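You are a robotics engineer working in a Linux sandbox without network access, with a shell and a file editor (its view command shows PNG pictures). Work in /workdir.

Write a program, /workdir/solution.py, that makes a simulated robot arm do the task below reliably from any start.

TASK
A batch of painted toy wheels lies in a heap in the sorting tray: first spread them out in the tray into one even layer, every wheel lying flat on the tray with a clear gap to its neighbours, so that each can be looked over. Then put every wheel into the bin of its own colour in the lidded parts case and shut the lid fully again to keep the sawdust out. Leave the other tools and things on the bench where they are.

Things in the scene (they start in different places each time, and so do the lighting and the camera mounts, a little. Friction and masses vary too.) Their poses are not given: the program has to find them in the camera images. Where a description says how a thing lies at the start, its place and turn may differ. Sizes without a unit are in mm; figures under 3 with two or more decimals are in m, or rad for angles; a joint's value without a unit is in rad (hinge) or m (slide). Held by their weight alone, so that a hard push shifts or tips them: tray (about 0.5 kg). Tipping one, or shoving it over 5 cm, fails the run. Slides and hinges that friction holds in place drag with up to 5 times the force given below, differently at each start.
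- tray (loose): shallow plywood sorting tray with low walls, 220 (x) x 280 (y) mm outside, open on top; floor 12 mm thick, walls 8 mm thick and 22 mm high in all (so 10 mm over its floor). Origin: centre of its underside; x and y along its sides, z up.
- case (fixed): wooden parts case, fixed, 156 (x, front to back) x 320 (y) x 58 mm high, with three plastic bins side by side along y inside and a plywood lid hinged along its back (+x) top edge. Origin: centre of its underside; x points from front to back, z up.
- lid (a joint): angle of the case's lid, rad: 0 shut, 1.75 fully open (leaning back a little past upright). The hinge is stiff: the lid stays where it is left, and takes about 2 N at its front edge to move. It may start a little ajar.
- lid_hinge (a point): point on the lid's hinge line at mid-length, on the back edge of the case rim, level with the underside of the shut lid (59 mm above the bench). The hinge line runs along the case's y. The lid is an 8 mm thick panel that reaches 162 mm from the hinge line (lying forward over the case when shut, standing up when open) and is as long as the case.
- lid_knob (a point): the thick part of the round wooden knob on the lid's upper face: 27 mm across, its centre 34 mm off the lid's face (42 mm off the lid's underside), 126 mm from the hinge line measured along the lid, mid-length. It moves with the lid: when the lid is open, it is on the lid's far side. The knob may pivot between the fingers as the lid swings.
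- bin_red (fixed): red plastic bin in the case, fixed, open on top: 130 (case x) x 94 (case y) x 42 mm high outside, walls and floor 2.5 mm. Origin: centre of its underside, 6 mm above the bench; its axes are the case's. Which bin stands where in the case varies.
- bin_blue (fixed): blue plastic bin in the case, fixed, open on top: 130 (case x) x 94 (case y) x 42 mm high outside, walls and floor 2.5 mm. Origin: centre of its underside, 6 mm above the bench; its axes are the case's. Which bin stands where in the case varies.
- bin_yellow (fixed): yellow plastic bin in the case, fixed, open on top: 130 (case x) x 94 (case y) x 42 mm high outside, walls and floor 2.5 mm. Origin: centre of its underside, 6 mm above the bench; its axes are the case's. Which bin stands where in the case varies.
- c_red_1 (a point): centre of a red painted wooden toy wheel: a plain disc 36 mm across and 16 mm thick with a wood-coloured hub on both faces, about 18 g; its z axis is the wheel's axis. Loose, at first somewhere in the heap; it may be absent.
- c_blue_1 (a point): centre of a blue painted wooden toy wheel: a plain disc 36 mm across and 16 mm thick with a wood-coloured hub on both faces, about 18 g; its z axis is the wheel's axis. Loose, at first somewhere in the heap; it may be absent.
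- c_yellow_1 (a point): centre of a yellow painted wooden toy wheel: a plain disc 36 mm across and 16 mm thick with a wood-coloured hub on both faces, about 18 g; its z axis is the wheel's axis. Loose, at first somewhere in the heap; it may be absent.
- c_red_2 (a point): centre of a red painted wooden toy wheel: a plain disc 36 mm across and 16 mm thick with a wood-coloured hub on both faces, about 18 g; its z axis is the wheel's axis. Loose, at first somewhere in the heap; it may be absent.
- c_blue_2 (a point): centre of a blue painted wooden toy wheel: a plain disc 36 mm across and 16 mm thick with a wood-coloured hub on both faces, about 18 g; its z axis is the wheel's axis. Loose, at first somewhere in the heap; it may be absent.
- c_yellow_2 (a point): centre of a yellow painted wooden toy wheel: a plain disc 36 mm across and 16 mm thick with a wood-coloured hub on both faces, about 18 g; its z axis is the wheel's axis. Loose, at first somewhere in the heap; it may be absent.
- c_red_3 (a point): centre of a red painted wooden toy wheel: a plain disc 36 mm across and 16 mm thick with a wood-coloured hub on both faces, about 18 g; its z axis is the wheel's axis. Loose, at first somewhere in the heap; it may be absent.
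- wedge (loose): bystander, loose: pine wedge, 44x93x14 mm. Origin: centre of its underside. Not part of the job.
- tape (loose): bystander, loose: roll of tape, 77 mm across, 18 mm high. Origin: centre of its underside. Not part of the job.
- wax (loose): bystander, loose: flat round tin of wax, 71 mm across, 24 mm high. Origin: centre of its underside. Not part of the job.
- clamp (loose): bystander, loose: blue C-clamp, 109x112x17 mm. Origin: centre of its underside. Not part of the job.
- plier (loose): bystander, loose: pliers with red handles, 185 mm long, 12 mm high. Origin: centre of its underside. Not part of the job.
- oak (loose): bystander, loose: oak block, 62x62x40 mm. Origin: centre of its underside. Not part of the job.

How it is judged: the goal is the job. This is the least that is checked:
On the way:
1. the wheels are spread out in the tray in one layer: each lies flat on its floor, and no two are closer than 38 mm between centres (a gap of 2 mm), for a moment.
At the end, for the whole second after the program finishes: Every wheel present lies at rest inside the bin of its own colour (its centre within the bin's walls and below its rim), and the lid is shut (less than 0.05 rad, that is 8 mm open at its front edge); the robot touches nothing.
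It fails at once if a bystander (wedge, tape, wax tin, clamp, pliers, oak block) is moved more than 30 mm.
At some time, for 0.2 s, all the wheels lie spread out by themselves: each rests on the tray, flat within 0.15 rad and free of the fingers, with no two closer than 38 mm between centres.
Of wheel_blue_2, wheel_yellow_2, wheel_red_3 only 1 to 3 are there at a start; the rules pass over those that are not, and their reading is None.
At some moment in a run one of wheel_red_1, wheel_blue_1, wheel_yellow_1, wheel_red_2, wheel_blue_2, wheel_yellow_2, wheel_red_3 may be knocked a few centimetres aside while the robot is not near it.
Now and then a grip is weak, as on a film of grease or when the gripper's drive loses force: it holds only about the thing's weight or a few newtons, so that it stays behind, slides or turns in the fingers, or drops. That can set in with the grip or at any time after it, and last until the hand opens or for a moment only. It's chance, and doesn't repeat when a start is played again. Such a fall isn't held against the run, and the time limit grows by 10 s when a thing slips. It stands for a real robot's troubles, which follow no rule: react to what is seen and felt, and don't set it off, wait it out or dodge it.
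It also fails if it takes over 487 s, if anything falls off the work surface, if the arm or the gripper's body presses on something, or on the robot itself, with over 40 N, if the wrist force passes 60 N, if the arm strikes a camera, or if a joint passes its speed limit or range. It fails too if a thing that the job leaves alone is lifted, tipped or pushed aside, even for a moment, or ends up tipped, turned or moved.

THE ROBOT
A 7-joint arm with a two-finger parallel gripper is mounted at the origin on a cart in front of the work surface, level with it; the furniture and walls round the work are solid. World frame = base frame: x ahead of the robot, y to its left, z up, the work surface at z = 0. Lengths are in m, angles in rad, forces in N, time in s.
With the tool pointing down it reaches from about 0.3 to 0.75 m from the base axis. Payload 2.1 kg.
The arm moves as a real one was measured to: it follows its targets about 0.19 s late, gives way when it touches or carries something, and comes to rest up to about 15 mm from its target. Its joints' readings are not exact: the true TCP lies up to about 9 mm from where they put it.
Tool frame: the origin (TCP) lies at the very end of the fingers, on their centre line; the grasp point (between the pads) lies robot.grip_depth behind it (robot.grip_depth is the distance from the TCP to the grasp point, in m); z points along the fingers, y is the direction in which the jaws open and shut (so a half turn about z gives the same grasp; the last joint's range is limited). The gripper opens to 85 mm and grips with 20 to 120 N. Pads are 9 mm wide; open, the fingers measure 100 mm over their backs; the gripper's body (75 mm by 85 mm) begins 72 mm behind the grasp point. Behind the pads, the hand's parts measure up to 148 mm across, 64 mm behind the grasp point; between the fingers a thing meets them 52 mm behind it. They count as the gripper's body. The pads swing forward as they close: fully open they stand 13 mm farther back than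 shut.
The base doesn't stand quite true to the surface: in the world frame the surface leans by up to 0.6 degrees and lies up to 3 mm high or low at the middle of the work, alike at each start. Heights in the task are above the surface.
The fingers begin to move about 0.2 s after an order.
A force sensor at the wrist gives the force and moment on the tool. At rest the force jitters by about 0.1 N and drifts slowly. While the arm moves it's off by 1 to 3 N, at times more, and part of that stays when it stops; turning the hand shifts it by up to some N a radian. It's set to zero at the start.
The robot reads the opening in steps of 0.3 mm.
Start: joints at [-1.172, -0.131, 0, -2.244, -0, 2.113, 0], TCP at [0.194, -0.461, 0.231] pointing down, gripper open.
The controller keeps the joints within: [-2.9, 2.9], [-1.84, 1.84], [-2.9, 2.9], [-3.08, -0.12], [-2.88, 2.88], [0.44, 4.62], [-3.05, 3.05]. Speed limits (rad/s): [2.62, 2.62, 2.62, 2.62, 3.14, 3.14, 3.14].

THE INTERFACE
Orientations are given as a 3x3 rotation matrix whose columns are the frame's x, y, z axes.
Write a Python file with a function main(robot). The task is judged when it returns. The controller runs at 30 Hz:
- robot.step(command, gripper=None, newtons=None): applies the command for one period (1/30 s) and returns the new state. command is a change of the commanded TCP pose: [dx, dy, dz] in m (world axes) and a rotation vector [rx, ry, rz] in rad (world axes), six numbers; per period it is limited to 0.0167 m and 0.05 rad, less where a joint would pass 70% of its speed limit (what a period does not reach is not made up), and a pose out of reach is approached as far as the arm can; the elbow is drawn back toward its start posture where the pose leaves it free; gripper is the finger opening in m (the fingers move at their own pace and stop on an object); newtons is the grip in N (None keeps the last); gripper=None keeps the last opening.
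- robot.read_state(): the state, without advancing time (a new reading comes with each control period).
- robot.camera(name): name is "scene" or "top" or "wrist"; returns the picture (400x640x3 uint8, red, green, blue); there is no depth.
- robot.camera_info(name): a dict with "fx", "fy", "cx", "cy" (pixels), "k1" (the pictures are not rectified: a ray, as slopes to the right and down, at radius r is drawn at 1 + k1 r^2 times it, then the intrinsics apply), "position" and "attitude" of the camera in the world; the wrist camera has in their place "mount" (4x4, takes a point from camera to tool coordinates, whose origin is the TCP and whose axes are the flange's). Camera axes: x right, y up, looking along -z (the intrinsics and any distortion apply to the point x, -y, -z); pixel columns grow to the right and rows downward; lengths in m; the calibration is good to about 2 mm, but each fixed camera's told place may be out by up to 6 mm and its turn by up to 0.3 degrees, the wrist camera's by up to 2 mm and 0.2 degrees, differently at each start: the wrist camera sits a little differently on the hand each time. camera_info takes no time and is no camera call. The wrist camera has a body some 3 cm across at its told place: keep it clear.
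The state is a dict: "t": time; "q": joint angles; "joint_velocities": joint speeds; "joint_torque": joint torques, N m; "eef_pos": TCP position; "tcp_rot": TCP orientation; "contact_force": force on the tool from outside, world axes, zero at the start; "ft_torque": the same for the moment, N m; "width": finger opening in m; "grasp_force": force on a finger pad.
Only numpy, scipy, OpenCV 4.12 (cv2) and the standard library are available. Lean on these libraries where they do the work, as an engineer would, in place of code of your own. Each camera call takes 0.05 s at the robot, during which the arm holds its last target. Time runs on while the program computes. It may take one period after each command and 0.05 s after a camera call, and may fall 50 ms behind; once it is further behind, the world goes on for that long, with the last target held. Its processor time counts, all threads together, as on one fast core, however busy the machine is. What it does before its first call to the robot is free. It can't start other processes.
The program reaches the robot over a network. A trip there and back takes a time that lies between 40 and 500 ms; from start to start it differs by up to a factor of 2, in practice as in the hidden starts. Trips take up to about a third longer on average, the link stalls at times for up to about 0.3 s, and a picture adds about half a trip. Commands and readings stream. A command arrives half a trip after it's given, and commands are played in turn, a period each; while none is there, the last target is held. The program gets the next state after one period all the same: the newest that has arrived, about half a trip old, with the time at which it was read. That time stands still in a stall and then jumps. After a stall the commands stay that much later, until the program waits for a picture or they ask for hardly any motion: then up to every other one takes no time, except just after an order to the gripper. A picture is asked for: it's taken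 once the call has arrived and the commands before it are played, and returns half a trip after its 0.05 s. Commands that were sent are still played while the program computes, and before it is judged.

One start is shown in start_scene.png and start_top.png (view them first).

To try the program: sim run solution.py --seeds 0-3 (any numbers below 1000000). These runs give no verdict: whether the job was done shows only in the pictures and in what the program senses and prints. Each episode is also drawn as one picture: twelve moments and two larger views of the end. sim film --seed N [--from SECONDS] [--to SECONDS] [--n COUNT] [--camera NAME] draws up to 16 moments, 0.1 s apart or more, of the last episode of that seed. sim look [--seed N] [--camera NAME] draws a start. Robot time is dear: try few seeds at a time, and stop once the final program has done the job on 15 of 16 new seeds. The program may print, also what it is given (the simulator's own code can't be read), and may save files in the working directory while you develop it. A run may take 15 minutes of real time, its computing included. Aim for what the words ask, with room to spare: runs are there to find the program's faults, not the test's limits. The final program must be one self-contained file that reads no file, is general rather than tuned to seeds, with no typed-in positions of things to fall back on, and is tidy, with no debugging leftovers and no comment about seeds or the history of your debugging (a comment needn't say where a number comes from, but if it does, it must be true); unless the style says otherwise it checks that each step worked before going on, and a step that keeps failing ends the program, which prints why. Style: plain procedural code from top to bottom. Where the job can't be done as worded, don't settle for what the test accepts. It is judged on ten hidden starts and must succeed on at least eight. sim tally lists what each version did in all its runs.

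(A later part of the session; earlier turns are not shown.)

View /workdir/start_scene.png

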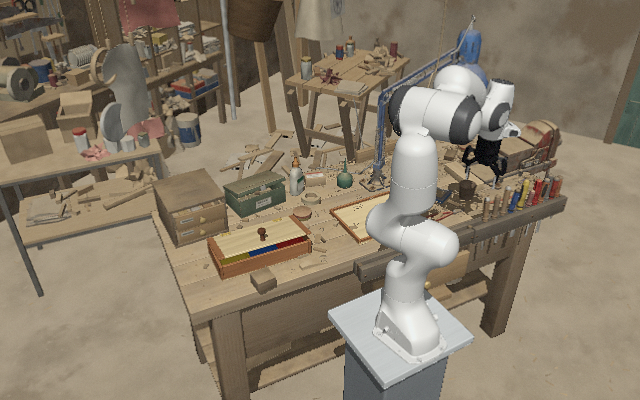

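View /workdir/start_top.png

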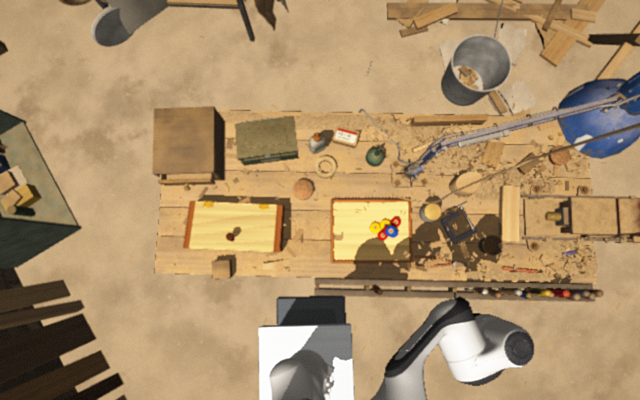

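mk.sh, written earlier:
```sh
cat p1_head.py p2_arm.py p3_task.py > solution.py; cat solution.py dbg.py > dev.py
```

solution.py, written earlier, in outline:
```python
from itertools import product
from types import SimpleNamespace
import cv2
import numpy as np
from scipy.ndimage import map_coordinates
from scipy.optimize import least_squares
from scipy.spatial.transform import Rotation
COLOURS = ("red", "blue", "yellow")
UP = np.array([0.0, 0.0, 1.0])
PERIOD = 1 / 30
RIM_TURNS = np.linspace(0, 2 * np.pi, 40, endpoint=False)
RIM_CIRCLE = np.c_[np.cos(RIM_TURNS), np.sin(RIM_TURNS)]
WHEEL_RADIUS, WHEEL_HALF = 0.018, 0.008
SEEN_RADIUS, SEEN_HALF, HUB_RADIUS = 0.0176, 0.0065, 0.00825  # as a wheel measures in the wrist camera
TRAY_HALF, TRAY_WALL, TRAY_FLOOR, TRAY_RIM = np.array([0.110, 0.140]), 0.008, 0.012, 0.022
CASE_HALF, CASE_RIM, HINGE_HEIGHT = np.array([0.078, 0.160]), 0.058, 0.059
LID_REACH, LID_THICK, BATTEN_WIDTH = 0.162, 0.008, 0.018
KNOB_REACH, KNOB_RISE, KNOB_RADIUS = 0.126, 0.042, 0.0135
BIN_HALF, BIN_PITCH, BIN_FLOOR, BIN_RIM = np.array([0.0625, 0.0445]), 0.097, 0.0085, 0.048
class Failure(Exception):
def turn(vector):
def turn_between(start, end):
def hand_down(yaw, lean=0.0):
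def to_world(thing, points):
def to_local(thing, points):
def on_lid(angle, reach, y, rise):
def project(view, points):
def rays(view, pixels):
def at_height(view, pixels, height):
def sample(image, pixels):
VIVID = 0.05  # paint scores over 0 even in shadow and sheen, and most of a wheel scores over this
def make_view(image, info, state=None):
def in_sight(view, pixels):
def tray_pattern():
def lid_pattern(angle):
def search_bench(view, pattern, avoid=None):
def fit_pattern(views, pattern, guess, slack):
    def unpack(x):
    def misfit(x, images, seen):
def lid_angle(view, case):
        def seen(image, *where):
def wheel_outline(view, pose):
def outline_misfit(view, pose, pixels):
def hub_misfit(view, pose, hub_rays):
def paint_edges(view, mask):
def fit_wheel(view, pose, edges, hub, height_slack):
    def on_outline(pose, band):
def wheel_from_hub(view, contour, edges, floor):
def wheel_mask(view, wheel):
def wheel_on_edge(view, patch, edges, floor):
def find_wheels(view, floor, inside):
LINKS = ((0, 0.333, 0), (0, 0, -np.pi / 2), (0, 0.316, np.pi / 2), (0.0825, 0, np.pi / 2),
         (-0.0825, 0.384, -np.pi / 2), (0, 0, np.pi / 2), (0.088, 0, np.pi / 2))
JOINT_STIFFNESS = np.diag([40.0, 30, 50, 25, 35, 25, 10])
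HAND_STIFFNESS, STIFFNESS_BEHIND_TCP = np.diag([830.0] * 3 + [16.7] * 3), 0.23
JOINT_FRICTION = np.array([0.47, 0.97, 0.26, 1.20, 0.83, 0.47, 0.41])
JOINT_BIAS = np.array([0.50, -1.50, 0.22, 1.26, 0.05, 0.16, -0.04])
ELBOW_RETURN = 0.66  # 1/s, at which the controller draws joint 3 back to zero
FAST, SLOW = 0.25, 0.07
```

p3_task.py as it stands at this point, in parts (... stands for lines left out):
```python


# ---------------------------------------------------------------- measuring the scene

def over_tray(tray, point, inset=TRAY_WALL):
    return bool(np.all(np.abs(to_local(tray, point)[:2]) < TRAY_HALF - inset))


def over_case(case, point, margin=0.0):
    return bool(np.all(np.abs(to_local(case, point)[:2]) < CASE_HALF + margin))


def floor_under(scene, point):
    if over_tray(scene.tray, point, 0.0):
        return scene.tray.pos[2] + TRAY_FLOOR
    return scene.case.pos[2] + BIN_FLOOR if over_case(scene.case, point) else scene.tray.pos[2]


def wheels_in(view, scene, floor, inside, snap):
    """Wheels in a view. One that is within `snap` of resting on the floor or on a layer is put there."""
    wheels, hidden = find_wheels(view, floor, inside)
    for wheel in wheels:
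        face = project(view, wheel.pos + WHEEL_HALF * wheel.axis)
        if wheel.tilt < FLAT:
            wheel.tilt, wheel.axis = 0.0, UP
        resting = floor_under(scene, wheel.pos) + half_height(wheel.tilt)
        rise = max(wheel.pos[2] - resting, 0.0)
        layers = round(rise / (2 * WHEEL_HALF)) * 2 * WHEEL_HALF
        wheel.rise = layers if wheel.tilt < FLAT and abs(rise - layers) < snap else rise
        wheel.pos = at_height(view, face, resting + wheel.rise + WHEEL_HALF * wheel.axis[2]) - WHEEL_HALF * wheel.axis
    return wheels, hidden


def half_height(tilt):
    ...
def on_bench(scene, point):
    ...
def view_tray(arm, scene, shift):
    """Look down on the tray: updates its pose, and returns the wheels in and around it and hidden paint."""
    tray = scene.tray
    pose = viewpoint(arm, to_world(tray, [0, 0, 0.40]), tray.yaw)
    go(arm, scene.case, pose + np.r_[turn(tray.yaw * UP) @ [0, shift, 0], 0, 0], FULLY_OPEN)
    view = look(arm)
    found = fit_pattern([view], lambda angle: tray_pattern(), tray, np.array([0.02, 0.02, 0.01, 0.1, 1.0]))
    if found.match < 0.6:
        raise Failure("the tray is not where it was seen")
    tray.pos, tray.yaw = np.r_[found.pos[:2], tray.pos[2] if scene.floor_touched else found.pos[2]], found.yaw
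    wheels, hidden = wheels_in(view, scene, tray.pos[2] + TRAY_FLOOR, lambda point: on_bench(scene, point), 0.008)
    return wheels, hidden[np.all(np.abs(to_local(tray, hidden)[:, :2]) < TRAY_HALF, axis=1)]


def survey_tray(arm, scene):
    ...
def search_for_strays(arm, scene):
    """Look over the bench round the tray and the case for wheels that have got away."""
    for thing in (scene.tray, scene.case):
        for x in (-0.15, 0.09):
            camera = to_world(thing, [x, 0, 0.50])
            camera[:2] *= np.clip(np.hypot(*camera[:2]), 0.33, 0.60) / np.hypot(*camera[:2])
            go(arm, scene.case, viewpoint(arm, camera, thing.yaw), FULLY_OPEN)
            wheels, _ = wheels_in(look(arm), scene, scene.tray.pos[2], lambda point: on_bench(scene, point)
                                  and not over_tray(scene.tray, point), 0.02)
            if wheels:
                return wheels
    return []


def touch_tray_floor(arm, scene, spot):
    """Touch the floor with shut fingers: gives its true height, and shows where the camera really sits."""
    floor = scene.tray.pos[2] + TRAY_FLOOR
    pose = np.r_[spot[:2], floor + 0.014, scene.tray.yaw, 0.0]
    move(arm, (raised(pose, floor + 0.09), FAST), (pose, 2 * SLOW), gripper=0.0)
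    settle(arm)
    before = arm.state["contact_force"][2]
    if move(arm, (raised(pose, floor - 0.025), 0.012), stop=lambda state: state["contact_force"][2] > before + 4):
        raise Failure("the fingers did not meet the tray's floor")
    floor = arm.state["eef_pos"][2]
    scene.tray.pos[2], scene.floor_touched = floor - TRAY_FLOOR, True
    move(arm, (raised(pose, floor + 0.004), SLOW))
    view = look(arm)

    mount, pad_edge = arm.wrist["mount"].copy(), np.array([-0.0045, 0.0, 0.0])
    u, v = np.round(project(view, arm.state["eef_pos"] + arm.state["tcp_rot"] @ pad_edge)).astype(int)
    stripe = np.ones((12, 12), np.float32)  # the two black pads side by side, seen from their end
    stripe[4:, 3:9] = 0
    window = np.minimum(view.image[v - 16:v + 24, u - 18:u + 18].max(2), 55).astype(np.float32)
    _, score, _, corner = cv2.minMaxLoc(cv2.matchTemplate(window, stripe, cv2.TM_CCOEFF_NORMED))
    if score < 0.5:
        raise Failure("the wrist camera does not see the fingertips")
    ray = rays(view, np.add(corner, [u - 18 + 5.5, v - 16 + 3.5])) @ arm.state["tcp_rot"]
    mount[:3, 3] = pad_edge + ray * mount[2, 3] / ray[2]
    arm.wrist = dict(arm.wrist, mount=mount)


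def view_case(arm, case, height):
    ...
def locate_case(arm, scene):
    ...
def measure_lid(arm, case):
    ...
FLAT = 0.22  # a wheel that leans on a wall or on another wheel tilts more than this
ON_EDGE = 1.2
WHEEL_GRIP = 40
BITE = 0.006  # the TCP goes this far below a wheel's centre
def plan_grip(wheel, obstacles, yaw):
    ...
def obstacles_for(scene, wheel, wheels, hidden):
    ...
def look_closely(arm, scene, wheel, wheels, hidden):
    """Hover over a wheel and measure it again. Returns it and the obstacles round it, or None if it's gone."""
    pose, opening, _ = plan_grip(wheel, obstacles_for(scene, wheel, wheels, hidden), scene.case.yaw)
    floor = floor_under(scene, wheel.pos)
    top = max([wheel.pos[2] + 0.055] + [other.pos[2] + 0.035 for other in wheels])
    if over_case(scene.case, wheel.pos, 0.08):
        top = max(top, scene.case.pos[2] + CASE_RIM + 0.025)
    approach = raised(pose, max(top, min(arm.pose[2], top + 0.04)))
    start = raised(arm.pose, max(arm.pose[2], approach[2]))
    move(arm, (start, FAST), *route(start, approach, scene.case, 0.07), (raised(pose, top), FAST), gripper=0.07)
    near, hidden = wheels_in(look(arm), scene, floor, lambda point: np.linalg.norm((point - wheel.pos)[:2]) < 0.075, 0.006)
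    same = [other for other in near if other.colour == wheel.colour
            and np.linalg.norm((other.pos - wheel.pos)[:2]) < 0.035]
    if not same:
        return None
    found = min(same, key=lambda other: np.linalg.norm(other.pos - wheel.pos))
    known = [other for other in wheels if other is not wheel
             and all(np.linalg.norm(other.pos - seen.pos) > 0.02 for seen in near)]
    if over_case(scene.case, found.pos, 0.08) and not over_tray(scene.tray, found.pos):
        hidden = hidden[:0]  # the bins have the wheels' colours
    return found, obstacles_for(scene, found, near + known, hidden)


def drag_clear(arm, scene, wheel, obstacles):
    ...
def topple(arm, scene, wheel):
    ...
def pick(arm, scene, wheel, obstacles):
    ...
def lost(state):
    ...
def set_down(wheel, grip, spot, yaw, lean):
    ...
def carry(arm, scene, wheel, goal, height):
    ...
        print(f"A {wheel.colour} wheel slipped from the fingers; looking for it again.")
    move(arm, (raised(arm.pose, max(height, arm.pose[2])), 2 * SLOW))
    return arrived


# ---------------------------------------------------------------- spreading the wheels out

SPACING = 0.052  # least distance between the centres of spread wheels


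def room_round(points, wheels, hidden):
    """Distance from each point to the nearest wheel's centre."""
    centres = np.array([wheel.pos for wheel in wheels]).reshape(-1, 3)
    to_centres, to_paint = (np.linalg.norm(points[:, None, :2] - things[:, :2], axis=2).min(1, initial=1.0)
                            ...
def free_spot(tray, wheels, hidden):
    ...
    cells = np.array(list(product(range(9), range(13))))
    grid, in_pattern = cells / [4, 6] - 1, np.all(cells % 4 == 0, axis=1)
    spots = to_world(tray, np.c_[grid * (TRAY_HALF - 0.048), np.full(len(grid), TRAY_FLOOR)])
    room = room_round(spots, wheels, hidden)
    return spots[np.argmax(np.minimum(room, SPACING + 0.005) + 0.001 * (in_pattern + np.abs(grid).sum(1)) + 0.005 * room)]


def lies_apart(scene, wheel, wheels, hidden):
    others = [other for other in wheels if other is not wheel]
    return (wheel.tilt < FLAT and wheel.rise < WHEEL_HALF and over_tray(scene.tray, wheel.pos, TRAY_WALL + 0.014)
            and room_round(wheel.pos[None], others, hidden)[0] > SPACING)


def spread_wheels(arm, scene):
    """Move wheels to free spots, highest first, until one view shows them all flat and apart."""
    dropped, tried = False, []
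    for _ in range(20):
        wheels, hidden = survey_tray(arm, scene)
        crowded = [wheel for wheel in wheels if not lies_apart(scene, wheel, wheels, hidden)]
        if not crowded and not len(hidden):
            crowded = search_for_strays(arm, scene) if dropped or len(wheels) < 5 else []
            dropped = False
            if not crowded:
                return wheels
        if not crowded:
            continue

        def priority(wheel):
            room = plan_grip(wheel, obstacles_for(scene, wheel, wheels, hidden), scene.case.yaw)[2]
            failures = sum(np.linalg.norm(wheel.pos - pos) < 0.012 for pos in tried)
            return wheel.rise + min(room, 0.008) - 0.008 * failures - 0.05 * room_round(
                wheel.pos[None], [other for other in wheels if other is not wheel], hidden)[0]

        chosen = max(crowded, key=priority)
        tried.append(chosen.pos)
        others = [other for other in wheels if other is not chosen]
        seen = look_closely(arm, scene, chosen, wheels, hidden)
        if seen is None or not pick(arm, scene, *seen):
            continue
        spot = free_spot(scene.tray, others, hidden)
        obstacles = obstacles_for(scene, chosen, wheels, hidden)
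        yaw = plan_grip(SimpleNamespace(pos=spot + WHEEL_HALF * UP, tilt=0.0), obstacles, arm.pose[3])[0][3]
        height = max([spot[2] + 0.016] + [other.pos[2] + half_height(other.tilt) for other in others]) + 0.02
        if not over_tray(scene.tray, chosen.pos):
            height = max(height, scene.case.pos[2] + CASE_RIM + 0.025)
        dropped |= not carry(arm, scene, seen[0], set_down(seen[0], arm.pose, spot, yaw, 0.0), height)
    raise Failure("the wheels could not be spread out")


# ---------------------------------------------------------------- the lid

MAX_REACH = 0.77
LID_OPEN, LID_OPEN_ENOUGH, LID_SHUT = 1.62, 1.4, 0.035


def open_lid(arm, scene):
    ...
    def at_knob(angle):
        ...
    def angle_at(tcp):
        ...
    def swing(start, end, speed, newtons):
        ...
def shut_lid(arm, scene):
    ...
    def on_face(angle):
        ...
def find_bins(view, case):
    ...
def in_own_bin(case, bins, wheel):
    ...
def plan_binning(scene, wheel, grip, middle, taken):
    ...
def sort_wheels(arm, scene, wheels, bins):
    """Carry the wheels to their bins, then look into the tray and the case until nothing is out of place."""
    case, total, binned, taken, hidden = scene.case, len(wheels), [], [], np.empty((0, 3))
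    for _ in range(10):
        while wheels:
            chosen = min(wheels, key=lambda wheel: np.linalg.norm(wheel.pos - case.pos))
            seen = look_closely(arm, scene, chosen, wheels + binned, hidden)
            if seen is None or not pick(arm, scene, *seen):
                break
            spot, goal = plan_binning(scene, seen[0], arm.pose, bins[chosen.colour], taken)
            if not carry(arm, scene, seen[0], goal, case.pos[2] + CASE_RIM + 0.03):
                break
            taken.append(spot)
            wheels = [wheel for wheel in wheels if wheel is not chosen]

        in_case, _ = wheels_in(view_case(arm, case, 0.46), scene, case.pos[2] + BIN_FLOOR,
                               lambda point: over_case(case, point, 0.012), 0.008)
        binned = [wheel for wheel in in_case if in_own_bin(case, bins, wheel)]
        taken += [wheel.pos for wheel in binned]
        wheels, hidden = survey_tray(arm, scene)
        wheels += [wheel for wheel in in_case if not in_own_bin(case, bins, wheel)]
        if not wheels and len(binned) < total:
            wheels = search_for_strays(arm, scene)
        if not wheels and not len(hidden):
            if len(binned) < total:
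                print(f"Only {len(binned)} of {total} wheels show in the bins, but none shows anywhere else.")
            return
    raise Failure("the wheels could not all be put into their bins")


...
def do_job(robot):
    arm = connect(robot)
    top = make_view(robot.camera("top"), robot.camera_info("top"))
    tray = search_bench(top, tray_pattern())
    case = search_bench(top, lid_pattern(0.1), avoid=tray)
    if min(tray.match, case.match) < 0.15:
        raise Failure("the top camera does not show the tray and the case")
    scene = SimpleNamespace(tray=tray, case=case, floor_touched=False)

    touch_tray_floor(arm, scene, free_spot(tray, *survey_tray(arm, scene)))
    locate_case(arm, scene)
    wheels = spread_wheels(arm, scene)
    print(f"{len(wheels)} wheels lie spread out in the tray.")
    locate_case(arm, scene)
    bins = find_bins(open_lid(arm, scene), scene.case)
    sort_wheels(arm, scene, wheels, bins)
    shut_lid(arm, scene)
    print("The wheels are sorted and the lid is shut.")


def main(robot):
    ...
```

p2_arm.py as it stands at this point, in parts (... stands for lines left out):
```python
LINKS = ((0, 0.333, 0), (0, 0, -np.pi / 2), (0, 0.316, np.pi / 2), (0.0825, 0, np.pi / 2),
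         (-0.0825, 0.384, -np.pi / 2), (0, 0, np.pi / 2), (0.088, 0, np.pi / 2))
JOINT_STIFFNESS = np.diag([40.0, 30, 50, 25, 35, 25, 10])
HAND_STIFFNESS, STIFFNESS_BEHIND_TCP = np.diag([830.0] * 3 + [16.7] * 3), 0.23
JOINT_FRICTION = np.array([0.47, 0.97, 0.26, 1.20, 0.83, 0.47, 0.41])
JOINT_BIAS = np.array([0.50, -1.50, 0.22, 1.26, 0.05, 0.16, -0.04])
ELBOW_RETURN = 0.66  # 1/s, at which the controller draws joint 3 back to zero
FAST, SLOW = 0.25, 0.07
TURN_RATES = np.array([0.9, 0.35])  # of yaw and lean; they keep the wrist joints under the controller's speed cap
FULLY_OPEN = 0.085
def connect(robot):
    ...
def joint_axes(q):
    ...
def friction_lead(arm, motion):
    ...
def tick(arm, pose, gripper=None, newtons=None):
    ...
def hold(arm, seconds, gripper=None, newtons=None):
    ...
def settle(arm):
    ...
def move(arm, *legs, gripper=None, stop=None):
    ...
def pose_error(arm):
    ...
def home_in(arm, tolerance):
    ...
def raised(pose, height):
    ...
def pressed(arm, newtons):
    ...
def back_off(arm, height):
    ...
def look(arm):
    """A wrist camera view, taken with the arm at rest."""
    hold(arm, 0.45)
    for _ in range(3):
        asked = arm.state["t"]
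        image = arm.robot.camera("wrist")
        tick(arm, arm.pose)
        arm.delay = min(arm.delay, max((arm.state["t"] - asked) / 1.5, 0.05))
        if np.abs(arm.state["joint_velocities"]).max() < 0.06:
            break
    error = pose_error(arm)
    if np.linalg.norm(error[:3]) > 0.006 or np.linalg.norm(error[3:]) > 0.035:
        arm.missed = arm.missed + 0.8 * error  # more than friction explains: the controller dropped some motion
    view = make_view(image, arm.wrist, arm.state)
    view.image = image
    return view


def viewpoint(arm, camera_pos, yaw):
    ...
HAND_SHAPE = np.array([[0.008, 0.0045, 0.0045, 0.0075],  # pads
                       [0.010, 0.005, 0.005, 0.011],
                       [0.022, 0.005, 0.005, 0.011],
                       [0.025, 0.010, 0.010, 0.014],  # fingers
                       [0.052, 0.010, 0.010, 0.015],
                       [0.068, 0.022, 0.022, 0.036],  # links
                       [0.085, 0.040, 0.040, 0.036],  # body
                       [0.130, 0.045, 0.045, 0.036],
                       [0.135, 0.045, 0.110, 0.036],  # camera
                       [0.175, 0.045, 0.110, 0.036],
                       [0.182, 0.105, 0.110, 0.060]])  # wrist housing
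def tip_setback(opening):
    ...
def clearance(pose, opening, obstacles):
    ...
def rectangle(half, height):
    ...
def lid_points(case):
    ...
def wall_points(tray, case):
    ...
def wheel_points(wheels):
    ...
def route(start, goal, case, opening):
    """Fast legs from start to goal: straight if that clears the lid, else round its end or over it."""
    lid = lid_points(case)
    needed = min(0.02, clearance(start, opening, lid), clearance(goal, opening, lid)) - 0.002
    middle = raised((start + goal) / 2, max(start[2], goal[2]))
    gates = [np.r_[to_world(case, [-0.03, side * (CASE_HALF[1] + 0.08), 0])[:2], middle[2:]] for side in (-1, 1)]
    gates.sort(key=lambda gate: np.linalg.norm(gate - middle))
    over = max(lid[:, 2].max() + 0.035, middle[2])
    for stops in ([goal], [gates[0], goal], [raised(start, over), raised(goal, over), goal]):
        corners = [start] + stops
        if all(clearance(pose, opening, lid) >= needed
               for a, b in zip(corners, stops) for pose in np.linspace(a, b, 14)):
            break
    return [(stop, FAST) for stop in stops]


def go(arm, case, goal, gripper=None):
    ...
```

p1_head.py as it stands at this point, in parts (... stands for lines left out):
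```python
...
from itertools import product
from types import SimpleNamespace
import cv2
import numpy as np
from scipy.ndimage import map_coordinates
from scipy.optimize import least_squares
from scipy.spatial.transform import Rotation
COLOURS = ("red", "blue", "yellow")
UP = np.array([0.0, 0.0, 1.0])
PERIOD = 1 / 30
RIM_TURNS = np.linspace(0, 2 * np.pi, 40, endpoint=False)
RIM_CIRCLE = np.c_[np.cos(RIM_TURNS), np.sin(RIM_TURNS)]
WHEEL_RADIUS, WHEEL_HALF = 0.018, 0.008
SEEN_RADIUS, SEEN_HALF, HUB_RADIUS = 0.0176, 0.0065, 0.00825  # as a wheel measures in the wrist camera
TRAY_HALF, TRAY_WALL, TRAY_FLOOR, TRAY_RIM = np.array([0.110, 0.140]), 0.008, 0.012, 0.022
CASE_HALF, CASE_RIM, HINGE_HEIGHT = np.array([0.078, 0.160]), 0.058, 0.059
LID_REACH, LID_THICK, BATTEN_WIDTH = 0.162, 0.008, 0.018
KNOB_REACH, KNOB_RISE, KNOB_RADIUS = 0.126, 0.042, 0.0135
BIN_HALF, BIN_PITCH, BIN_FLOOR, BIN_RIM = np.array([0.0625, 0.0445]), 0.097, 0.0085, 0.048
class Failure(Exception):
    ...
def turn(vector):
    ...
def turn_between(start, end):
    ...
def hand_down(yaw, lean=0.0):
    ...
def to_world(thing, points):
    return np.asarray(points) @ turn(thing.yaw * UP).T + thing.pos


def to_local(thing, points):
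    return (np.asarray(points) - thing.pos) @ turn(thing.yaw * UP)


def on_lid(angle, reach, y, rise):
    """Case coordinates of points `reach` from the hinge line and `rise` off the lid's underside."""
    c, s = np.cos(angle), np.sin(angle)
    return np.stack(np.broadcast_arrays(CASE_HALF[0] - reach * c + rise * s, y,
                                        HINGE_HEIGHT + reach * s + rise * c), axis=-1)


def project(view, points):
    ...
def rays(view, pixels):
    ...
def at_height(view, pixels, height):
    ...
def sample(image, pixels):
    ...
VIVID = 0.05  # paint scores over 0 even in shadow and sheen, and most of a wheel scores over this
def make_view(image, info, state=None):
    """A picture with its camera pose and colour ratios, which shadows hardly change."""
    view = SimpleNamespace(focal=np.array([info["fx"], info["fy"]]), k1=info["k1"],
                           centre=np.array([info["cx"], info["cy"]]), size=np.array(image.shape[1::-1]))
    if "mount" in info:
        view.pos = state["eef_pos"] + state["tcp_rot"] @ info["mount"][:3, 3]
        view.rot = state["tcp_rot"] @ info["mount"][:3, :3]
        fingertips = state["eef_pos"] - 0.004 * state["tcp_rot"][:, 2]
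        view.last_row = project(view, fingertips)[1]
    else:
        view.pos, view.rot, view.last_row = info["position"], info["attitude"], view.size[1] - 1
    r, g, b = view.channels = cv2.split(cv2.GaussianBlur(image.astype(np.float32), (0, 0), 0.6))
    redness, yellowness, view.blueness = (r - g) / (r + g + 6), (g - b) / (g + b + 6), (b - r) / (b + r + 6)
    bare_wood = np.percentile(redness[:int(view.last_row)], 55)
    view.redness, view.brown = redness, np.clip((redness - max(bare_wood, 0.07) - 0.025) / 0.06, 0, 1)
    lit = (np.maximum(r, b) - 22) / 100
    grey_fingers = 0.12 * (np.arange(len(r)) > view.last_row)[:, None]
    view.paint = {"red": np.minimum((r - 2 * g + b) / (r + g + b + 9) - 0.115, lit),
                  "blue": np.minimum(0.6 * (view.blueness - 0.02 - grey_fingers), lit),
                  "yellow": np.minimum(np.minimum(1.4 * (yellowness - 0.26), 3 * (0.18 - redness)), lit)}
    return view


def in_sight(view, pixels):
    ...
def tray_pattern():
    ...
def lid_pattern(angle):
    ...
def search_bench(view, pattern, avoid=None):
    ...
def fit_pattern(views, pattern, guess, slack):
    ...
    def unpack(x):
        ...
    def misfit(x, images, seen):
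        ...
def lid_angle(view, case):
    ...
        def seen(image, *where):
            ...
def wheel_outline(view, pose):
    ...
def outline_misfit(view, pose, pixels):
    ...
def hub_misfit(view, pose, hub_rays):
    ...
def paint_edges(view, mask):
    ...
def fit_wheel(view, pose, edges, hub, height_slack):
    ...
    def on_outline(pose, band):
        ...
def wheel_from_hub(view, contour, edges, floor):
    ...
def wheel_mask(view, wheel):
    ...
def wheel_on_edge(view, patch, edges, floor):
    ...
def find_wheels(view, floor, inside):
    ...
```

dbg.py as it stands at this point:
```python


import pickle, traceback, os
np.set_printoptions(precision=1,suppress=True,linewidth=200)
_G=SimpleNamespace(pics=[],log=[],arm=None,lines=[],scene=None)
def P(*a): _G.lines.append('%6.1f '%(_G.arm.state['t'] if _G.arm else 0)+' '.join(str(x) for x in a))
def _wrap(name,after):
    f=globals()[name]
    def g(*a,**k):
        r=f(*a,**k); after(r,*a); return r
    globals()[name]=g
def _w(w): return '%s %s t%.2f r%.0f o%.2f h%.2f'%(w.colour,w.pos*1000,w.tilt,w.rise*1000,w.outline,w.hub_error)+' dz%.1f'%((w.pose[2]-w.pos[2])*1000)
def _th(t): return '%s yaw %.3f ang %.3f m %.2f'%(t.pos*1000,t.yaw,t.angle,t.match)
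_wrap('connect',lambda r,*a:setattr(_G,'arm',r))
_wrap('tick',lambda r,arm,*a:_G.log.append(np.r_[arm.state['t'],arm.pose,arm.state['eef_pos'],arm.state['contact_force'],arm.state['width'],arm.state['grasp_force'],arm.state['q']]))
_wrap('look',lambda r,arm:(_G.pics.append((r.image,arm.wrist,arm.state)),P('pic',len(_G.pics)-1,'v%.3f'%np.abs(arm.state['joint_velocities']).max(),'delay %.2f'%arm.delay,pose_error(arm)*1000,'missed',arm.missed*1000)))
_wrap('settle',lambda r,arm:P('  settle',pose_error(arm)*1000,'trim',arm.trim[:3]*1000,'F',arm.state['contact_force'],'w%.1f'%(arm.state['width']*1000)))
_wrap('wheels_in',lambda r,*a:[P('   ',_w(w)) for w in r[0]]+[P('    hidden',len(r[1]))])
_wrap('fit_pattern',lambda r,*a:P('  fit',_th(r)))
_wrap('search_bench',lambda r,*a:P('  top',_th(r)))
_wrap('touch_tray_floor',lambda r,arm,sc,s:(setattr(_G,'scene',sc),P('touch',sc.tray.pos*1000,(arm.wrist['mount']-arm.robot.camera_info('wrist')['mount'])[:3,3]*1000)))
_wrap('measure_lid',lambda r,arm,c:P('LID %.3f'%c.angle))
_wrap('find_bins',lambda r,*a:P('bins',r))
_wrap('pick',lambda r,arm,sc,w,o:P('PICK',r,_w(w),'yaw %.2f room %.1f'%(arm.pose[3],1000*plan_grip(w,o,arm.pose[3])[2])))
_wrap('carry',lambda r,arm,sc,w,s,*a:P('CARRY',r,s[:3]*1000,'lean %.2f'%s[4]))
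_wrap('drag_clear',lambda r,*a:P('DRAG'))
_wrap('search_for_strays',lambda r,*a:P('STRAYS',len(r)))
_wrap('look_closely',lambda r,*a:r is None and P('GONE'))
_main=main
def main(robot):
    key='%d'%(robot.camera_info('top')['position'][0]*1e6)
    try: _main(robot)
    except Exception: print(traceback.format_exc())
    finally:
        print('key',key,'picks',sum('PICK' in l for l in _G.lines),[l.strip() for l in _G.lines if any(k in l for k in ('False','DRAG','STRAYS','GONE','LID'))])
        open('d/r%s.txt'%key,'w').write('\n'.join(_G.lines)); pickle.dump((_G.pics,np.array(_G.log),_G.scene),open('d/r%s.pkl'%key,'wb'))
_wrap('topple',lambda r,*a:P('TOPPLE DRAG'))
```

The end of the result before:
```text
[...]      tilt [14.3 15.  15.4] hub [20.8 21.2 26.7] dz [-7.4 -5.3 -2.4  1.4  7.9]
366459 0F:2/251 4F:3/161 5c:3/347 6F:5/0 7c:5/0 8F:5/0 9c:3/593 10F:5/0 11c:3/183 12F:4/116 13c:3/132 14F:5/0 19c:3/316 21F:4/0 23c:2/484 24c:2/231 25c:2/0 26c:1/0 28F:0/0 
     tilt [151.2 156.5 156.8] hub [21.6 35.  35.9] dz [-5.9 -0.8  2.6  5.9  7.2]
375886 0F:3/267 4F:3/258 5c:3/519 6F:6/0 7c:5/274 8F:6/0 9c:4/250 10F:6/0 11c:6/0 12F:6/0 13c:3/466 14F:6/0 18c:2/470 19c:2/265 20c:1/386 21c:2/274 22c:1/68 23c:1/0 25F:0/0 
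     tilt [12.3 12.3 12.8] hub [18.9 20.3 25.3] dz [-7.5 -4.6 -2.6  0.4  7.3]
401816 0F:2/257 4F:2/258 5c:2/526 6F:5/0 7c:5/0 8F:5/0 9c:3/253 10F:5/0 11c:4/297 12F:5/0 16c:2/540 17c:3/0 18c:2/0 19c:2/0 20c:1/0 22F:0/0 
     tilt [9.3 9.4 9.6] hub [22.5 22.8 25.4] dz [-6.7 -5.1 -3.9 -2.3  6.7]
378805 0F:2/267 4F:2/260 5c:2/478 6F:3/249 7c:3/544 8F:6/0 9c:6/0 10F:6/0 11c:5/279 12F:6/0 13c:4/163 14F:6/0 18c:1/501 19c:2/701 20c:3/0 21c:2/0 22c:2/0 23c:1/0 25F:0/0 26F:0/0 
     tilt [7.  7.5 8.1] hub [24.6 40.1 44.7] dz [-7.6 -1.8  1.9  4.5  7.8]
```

```bash
cd /workdir; python3 - <<'E'
s=open('p3_task.py').read()
s=s.replace('''def wheels_in(view, scene, floor, inside, snap):
    """Wheels in a view. One that is within `snap` of resting on the floor or on a layer is put there."""''','''def wheels_in(view, scene, floor, inside):
    """Wheels in a view, the flat ones set to the height of the layer they lie in; and hidden paint."""''')
s=s.replace("wheel.rise = layers if wheel.tilt < FLAT and abs(rise - layers) < snap else rise","wheel.rise = layers if wheel.tilt < FLAT else rise")
s=s.replace("on_bench(scene, point), 0.008)","on_bench(scene, point))").replace("scene.tray, point), 0.02)","scene.tray, point))").replace("< 0.075, 0.006)","< 0.075)").replace("point, 0.012), 0.008)","point, 0.012))")
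s=s.replace("""    floor = arm.state["eef_pos"][2]
    scene.tray.pos[2]""","""    seen_too_low, floor = arm.state["eef_pos"][2] - floor, arm.state["eef_pos"][2]
    scene.tray.pos[2]""").replace("ray * mount[2, 3] / ray[2]","ray * (mount[2, 3] - np.clip(0.8 * seen_too_low, -0.003, 0.003)) / ray[2]")
s=s.replace('''    """Hover over a wheel and measure it again. Returns it and the obstacles round it, or None if it's gone."""''','''    """Hover over a wheel and measure it again; if another lies on it, that one takes its place.

    Returns the wheel, the other wheels and the obstacles, or None if the wheel is gone.
    """''')
s=s.replace("""    known = [other for other in wheels if other is not wheel
             and all(np.linalg.norm(other.pos - seen.pos) > 0.02 for seen in near)]
""","""    found = max([found] + [other for other in near if other.pos[2] > found.pos[2] + 0.005
                           and np.linalg.norm((other.pos - found.pos)[:2]) < 0.034], key=lambda other: other.pos[2])
    others = [other for other in near if other is not found]
    others += [other for other in wheels if other is not wheel and not any(
        seen.colour == other.colour and np.linalg.norm((other.pos - seen.pos)[:2]) < 0.015 for seen in near)]
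""").replace("    return found, obstacles_for(scene, found, near + known, hidden)","    return found, others, obstacles_for(scene, found, others, hidden)")
a=s.index("def lies_apart");b=s.index("# ---------------------------------------------------------------- the lid")
s=s[:a]+'''def room_for(wheel, wheels, hidden):
    return room_round(wheel.pos[None], [other for other in wheels if other is not wheel], hidden)[0]


def times_near(wheel, places):
    return sum(np.linalg.norm((wheel.pos - place)[:2]) < 0.010 for place in places)


def lies_apart(scene, wheel, wheels, hidden, seen_flat):
    flat = wheel.tilt < FLAT and wheel.rise < WHEEL_HALF or times_near(wheel, seen_flat)
    return (flat and over_tray(scene.tray, wheel.pos, TRAY_WALL + 0.014)
            and room_for(wheel, wheels, hidden) > SPACING)


def spread_wheels(arm, scene):
    """Move wheels to free spots, highest first, until one view shows them all flat and apart."""
    dropped, tried, seen_flat = False, [], []

    def priority(wheel):
        finger_room = plan_grip(wheel, obstacles_for(scene, wheel, wheels, hidden), scene.case.yaw)[2]
        return (wheel.rise + min(finger_room, 0.008) - 0.05 * min(room_for(wheel, wheels, hidden), SPACING)
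                - 0.008 * times_near(wheel, tried))

    for _ in range(20):
        wheels, hidden = survey_tray(arm, scene)
        crowded = [wheel for wheel in wheels if not lies_apart(scene, wheel, wheels, hidden, seen_flat)]
        if not crowded and not len(hidden):
            crowded = search_for_strays(arm, scene) if dropped or len(wheels) < FEWEST_WHEELS else []
            if not crowded and not dropped:
                return wheels
            dropped = bool(crowded)
        if not crowded:
            continue

        chosen = max(crowded, key=priority)
        tried.append(chosen.pos)
        seen = look_closely(arm, scene, chosen, wheels, hidden)
        if seen is None:
            continue
        wheel, others, obstacles = seen
        if room_for(chosen, wheels, hidden) > SPACING and lies_apart(scene, wheel, others, hidden, []):
            seen_flat.append(chosen.pos)  # the close look is the better judge of tilt and height
            continue
        if not pick(arm, scene, wheel, obstacles):
            continue
        spot = free_spot(scene.tray, others, hidden)
        yaw = plan_grip(SimpleNamespace(pos=spot + WHEEL_HALF * UP, tilt=0.0), obstacles, arm.pose[3])[0][3]
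        height = max([spot[2] + 0.016] + [other.pos[2] + half_height(other.tilt) for other in others]) + 0.02
        if not over_tray(scene.tray, wheel.pos):
            height = max(height, scene.case.pos[2] + CASE_RIM + 0.025)
        dropped |= not carry(arm, scene, wheel, set_down(wheel, arm.pose, spot, yaw, 0.0), height)
    raise Failure("the wheels could not be spread out")


'''+s[b:]
s=s.replace("SPACING = 0.052","FEWEST_WHEELS = 5\nSPACING = 0.052")
s=s.replace("""            if seen is None or not pick(arm, scene, *seen):
                break
            spot, goal = plan_binning(scene, seen[0], arm.pose, bins[chosen.colour], taken)
            if not carry(arm, scene, seen[0], goal, case.pos[2] + CASE_RIM + 0.03):
                break
            taken.append(spot)
            wheels = [wheel for wheel in wheels if wheel is not chosen]
""","""            if seen is None:
                break
            wheel, _, obstacles = seen
            if not pick(arm, scene, wheel, obstacles):
                break
            spot, goal = plan_binning(scene, wheel, arm.pose, bins[wheel.colour], taken)
            if not carry(arm, scene, wheel, goal, case.pos[2] + CASE_RIM + 0.03):
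                break
            taken.append(spot)
            wheels = [other for other in wheels if other is not chosen]
""")
open('p3_task.py','w').write(s)
E
sh mk.sh; cat > look.py <<'E'

def spread_wheels(arm,scene):
    wheels,hidden=survey_tray(arm,scene)
    w=max(wheels,key=lambda w:w.rise);s=look_closely(arm,scene,w,wheels,hidden)
    print('tray %.2f case %.2f ang %.2f'%(scene.tray.match,scene.case.match,scene.case.angle),(arm.wrist['mount']-arm.robot.camera_info('wrist')['mount'])[:3,3]*1000,len(wheels),len(hidden),s and _w(s[0]))
    raise Failure('look only')
E
cat dev.py look.py > devlook.py; sim run devlook.py --seeds 26,35,43,67,77,20,25,110,111,112,113,114 | grep -vE 'peaks|printed|look only|drawn'
```

```text
seed 26: ran (24.3 s, 1.39 s of it while the program computed)
    tray 0.77 case 0.96 ang 0.20 [-4.7 -0.7 -1.2] 3 260 blue [ 495.  -174.6   57.4] t0.00 r32 o1.00 h0.16 dz1.4
    key 374489 picks 0 []
seed 35: ran (22.89 s, 1.45 s of it while the program computed)
    tray 0.76 case 0.99 ang 0.01 [-3.9  0.1 -3. ] 3 285 blue [ 464.5 -112.6   60. ] t0.00 r32 o0.95 h0.13 dz-1.5
    key 390575 picks 0 []
seed 43: ran (21.67 s, 1.81 s of it while the program computed)
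    tray 0.92 case 0.99 ang 0.18 [-1.7 -0.3 -2.7] 2 248 red [491.9 -65.4  44.5] t0.00 r16 o1.00 h0.14 dz-0.4
    key 399081 picks 0 []
seed 67: ran (22.72 s, 1.52 s of it while the program computed)
    tray 0.82 case 0.99 ang 0.02 [-4.5  1.  -3. ] 1 258 blue [ 447.5 -215.    59.4] t0.00 r32 o0.95 h0.14 dz-0.4
    key 403777 picks 0 []
seed 77: ran (23.76 s, 1.53 s of it while the program computed)
    tray 0.70 case 0.97 ang 0.08 [-3.5 -1.2 -1. ] 3 244 blue [ 487.7 -115.9   58.2] t0.00 r32 o0.95 h0.15 dz-0.1
    key 389711 picks 0 []
seed 20: ran (23.31 s, 1.69 s of it while the program computed)
    tray 0.77 case 0.96 ang 0.10 [-3.5 -0.3 -2.2] 2 241 red [ 517.3 -129.2   44.5] t0.00 r16 o0.80 h0.10 dz1.0
    key 401964 picks 0 []
seed 25: ran (24.32 s, 1.92 s of it while the program computed)
    tray 0.68 case 0.99 ang 0.03 [-3.4 -1.6 -0.7] 2 255 red [478.5 -87.1  40.7] t0.00 r16 o0.85 h0.10 dz1.6
    key 377381 picks 0 []
seed 110: ran (23.01 s, 1.75 s of it while the program computed)
    tray 0.75 case 0.92 ang 0.18 [-3.9 -0.2 -0.7] 2 237 red [505.5 -98.1  41.5] t0.00 r16 o0.95 h0.11 dz2.2
    key 372267 picks 0 []
seed 111: ran (22.76 s, 1.75 s of it while the program computed)
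    tray 0.81 case 0.91 ang 0.17 [-3.7  0.1 -2.6] 3 152 blue [ 436.4 -163.1   58.7] t0.00 r32 o0.95 h0.18 dz-0.2
    key 402060 picks 0 []
seed 112: ran (21.12 s, 1.57 s of it while the program computed)
    tray 0.82 case 0.99 ang 0.08 [-3.4  0.6 -3. ] 2 254 blue [ 489.5 -218.5   60.2] t0.00 r32 o0.95 h0.18 dz-0.1
    key 375006 picks 0 []
seed 113: ran (23.31 s, 1.51 s of it while the program computed)
    tray 0.85 case 0.99 ang 0.16 [-1.  -0.2 -1.2] 2 258 blue [ 439.4 -199.6   56.7] t0.00 r32 o0.95 h0.16 dz-0.6
    key 405859 picks 0 []
seed 114: ran (22.75 s, 1.48 s of it while the program computed)
    tray 0.91 case 0.99 ang 0.13 [-3.1 -0.3 -2.4] 2 263 blue [ 524.1 -105.3   58.2] t0.00 r32 o1.00 h0.19 dz0.6
    key 381635 picks 0 []
12 run
```

```bash
cd /workdir; K="374489 390575 399081 403777 389711 401964 377381 372267 402060 375006 405859 381635"; for k in $K; do grep fit d/r$k.txt | head -1; done; python3 - $K <<'E'
from solution import *
import pickle,sys
o=[]
for key in sys.argv[1:]:
    pics,log,scene=pickle.load(open('d/r%s.pkl'%key,'rb'));p=pics[-1];v=make_view(*p);im=cv2.convertScaleAbs(p[0],alpha=1.3)
    ws,h=find_wheels(v,scene.tray.pos[2]+.012,lambda p:over_tray(scene.tray,p,0));m=np.dstack([(v.paint[c]>0)*(120+135*(v.paint[c]>VIVID)) for c in ('red','yellow','blue')]).astype(np.uint8)
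    for w in ws: cv2.polylines(im,[cv2.convexHull(np.round(wheel_outline(v,w.pose)*16).astype(np.int32))],True,(0,255,0),1,cv2.LINE_AA,4)
    o.append(np.hstack([im[70:350,140:440],m[70:350,140:440]]))
cv2.imwrite('m.png',np.vstack([np.hstack(o[i:i+3]) for i in range(0,12,3)])[...,::-1])
E
```

View /workdir/m.png

```text
   4.1   fit [ 510.6 -202.     3.9] yaw 0.072 ang 0.000 m 0.94
   4.3   fit [ 504.2 -120.5    3.1] yaw 0.143 ang 0.000 m 0.99
   4.1   fit [511.  -87.5   5.1] yaw 0.055 ang 0.000 m 1.00
   4.0   fit [ 470.6 -174.8    1.3] yaw -0.057 ang 0.000 m 0.97
   4.1   fit [502.4 -85.4   5. ] yaw -0.045 ang 0.000 m 0.99
   4.4   fit [516.8 -93.7   5.8] yaw 0.095 ang 0.000 m 0.99
   4.1   fit [ 476.3 -123.     3.8] yaw -0.024 ang 0.000 m 0.99
   3.8   fit [473.2 -95.1   4.7] yaw 0.007 ang 0.000 m 1.00
   3.9   fit [ 465.9 -209.2    3.5] yaw 0.058 ang 0.000 m 0.88
   3.8   fit [ 510.7 -171.9    4.5] yaw -0.139 ang 0.000 m 1.00
   3.6   fit [ 452.1 -185.9    3.2] yaw -0.005 ang 0.000 m 1.00
   4.1   fit [520.4 -99.8   3.2] yaw 0.095 ang 0.000 m 1.00
```

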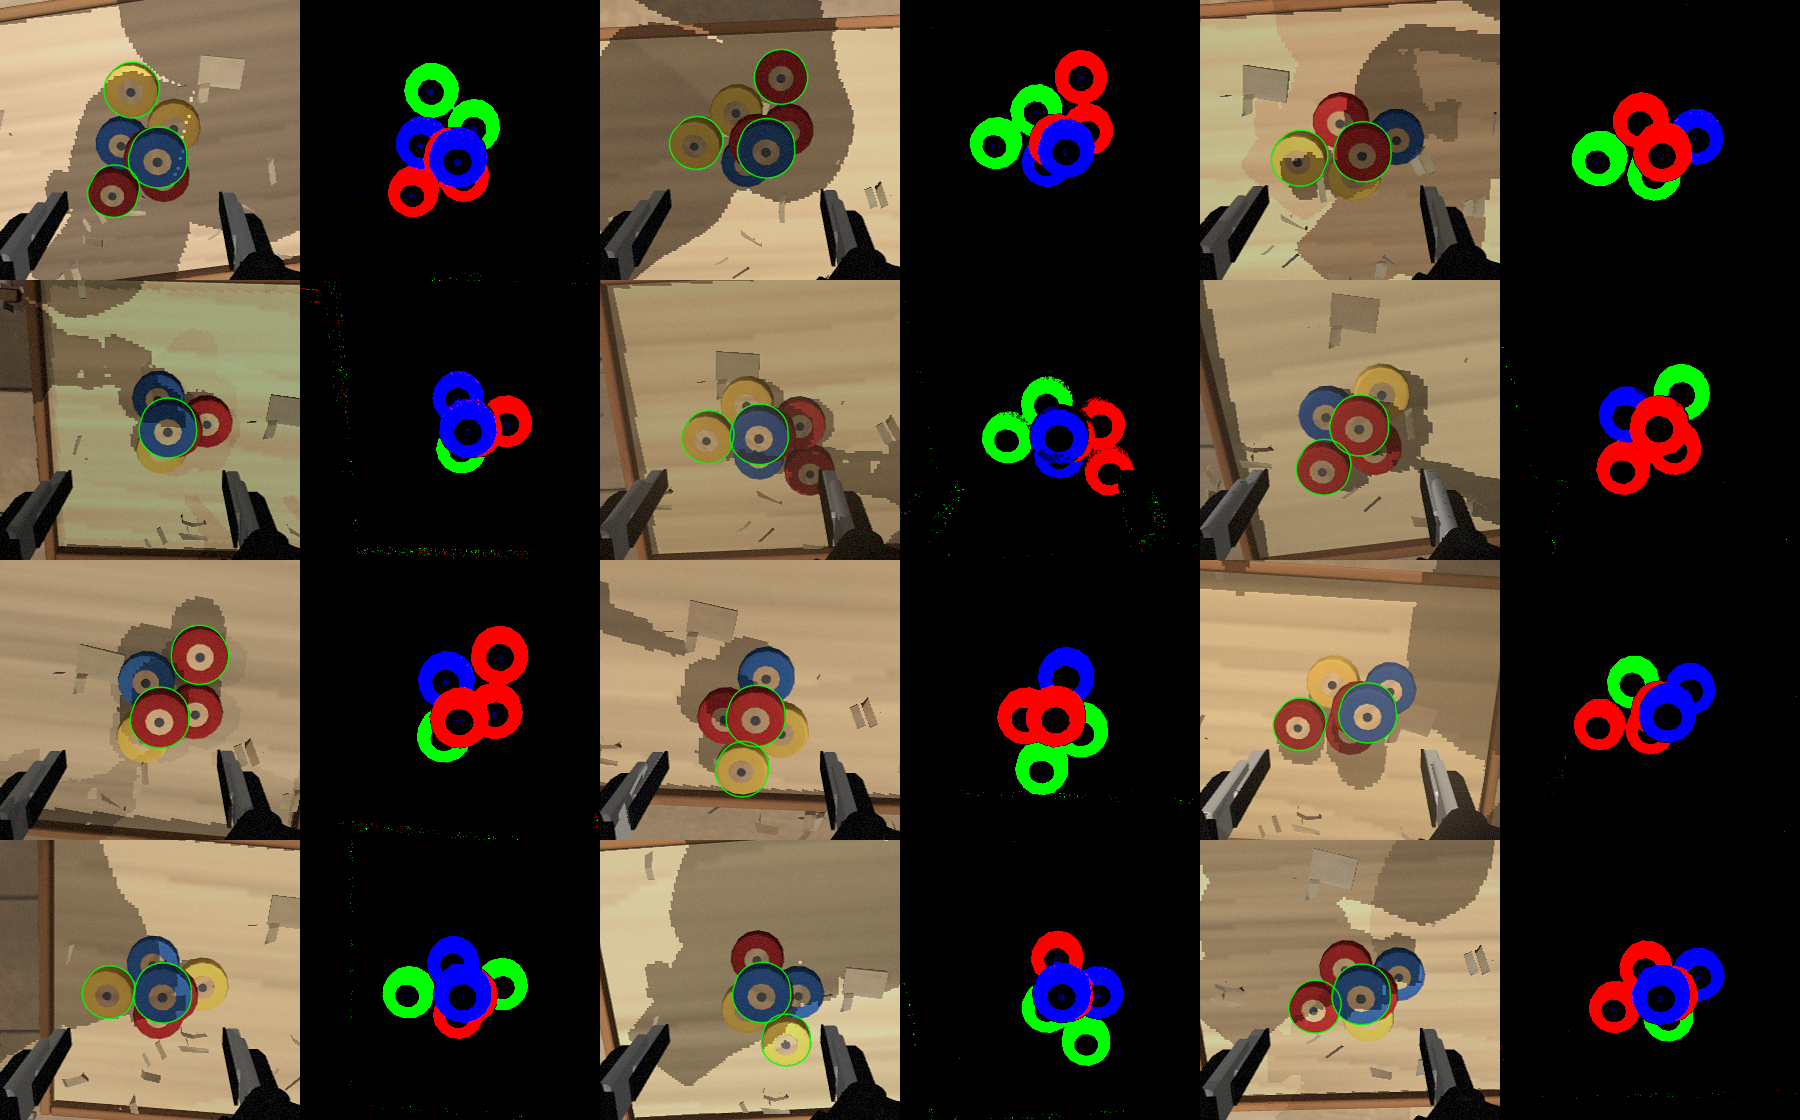

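```bash
cd /workdir; python3 - <<'E'
s=open('p2_arm.py').read()
a=s.index("    middle = raised((start");b=s.index("        corners = [start] + stops")
s=s[:a]+'''    gate = raised((start + goal) / 2, max(start[2], goal[2]))
    gate[:2] = to_world(case, [-0.03, -np.copysign(CASE_HALF[1] + 0.08, case.pos[1]), 0])[:2]
    over = max(lid[:, 2].max() + 0.035, gate[2])

    def from_under_lid(pose):
        x, y, z = to_local(case, pose[:3])
        under = over_case(case, pose[:3]) and pose[2] < lid[:, 2].max()
        return np.r_[to_world(case, [min(x, -0.02), y, z]), pose[3:]] if under else pose

    first, last = from_under_lid(start), from_under_lid(goal)
    for stops in ([goal], [gate, goal], [first, raised(first, over), raised(last, over), last, goal]):
'''+s[b:]
s=s.replace("hold(arm, 0.45)","hold(arm, 0.55)").replace("arm.delay = min(arm.delay, max((arm.state[\"t\"] - asked) / 1.5, 0.05))","arm.delay += 0.3 * ((arm.state[\"t\"] - asked) / 1.5 - arm.delay)  # a picture takes 1.5 network trips").replace("delay=0.7","delay=0.5")
s=s.replace("""    view = make_view(image, arm.wrist, arm.state)
    view.image = image
    return view""","""    return make_view(image, arm.wrist, arm.state)""")
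open('p2_arm.py','w').write(s)
s=open('p3_task.py').read()
a=s.index("def over_tray");b=s.index("def floor_under");geo=s[a:b];s=s[:a]+s[b:]
s=s.replace("""            if len(binned) < total:
                print(f"Only {len(binned)} of {total} wheels show in the bins, but none shows anywhere else.")
""","""            print(f"{len(binned)} of {total} wheels show in their bins, and none anywhere else.")
""").replace("The wheels are sorted and the lid is shut.","The lid is shut.")
open('p3_task.py','w').write(s)
s=open('p1_head.py').read()
s=s.replace("def on_lid(",geo+"def on_lid(").replace("view = SimpleNamespace(focal=","view = SimpleNamespace(image=image, focal=")
open('p1_head.py','w').write(s)
s=open('dbg.py').read()
s=s.replace("        print('key'","""        L=np.array(_G.log);F=np.linalg.norm(L[:,9:12],axis=1);ts=sorted(set(np.round(L[F>6,0]/3)*3));print('F>6 at',[int(t) for t in ts])
        print('key'""")
open('dbg.py','w').write(s)
E
sh mk.sh; sim run dev.py --seeds 100,120-124 2>&1 | head -3;  
```

```text
seed 100: ran (199.31 s, 3.25 s of it while the program computed)
  peaks (forces smoothed over 0.04 s; joint_speed as a share of its limit): {'wrist_N': 22.1, 'joint_speed': 0.5}
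  printed:
```

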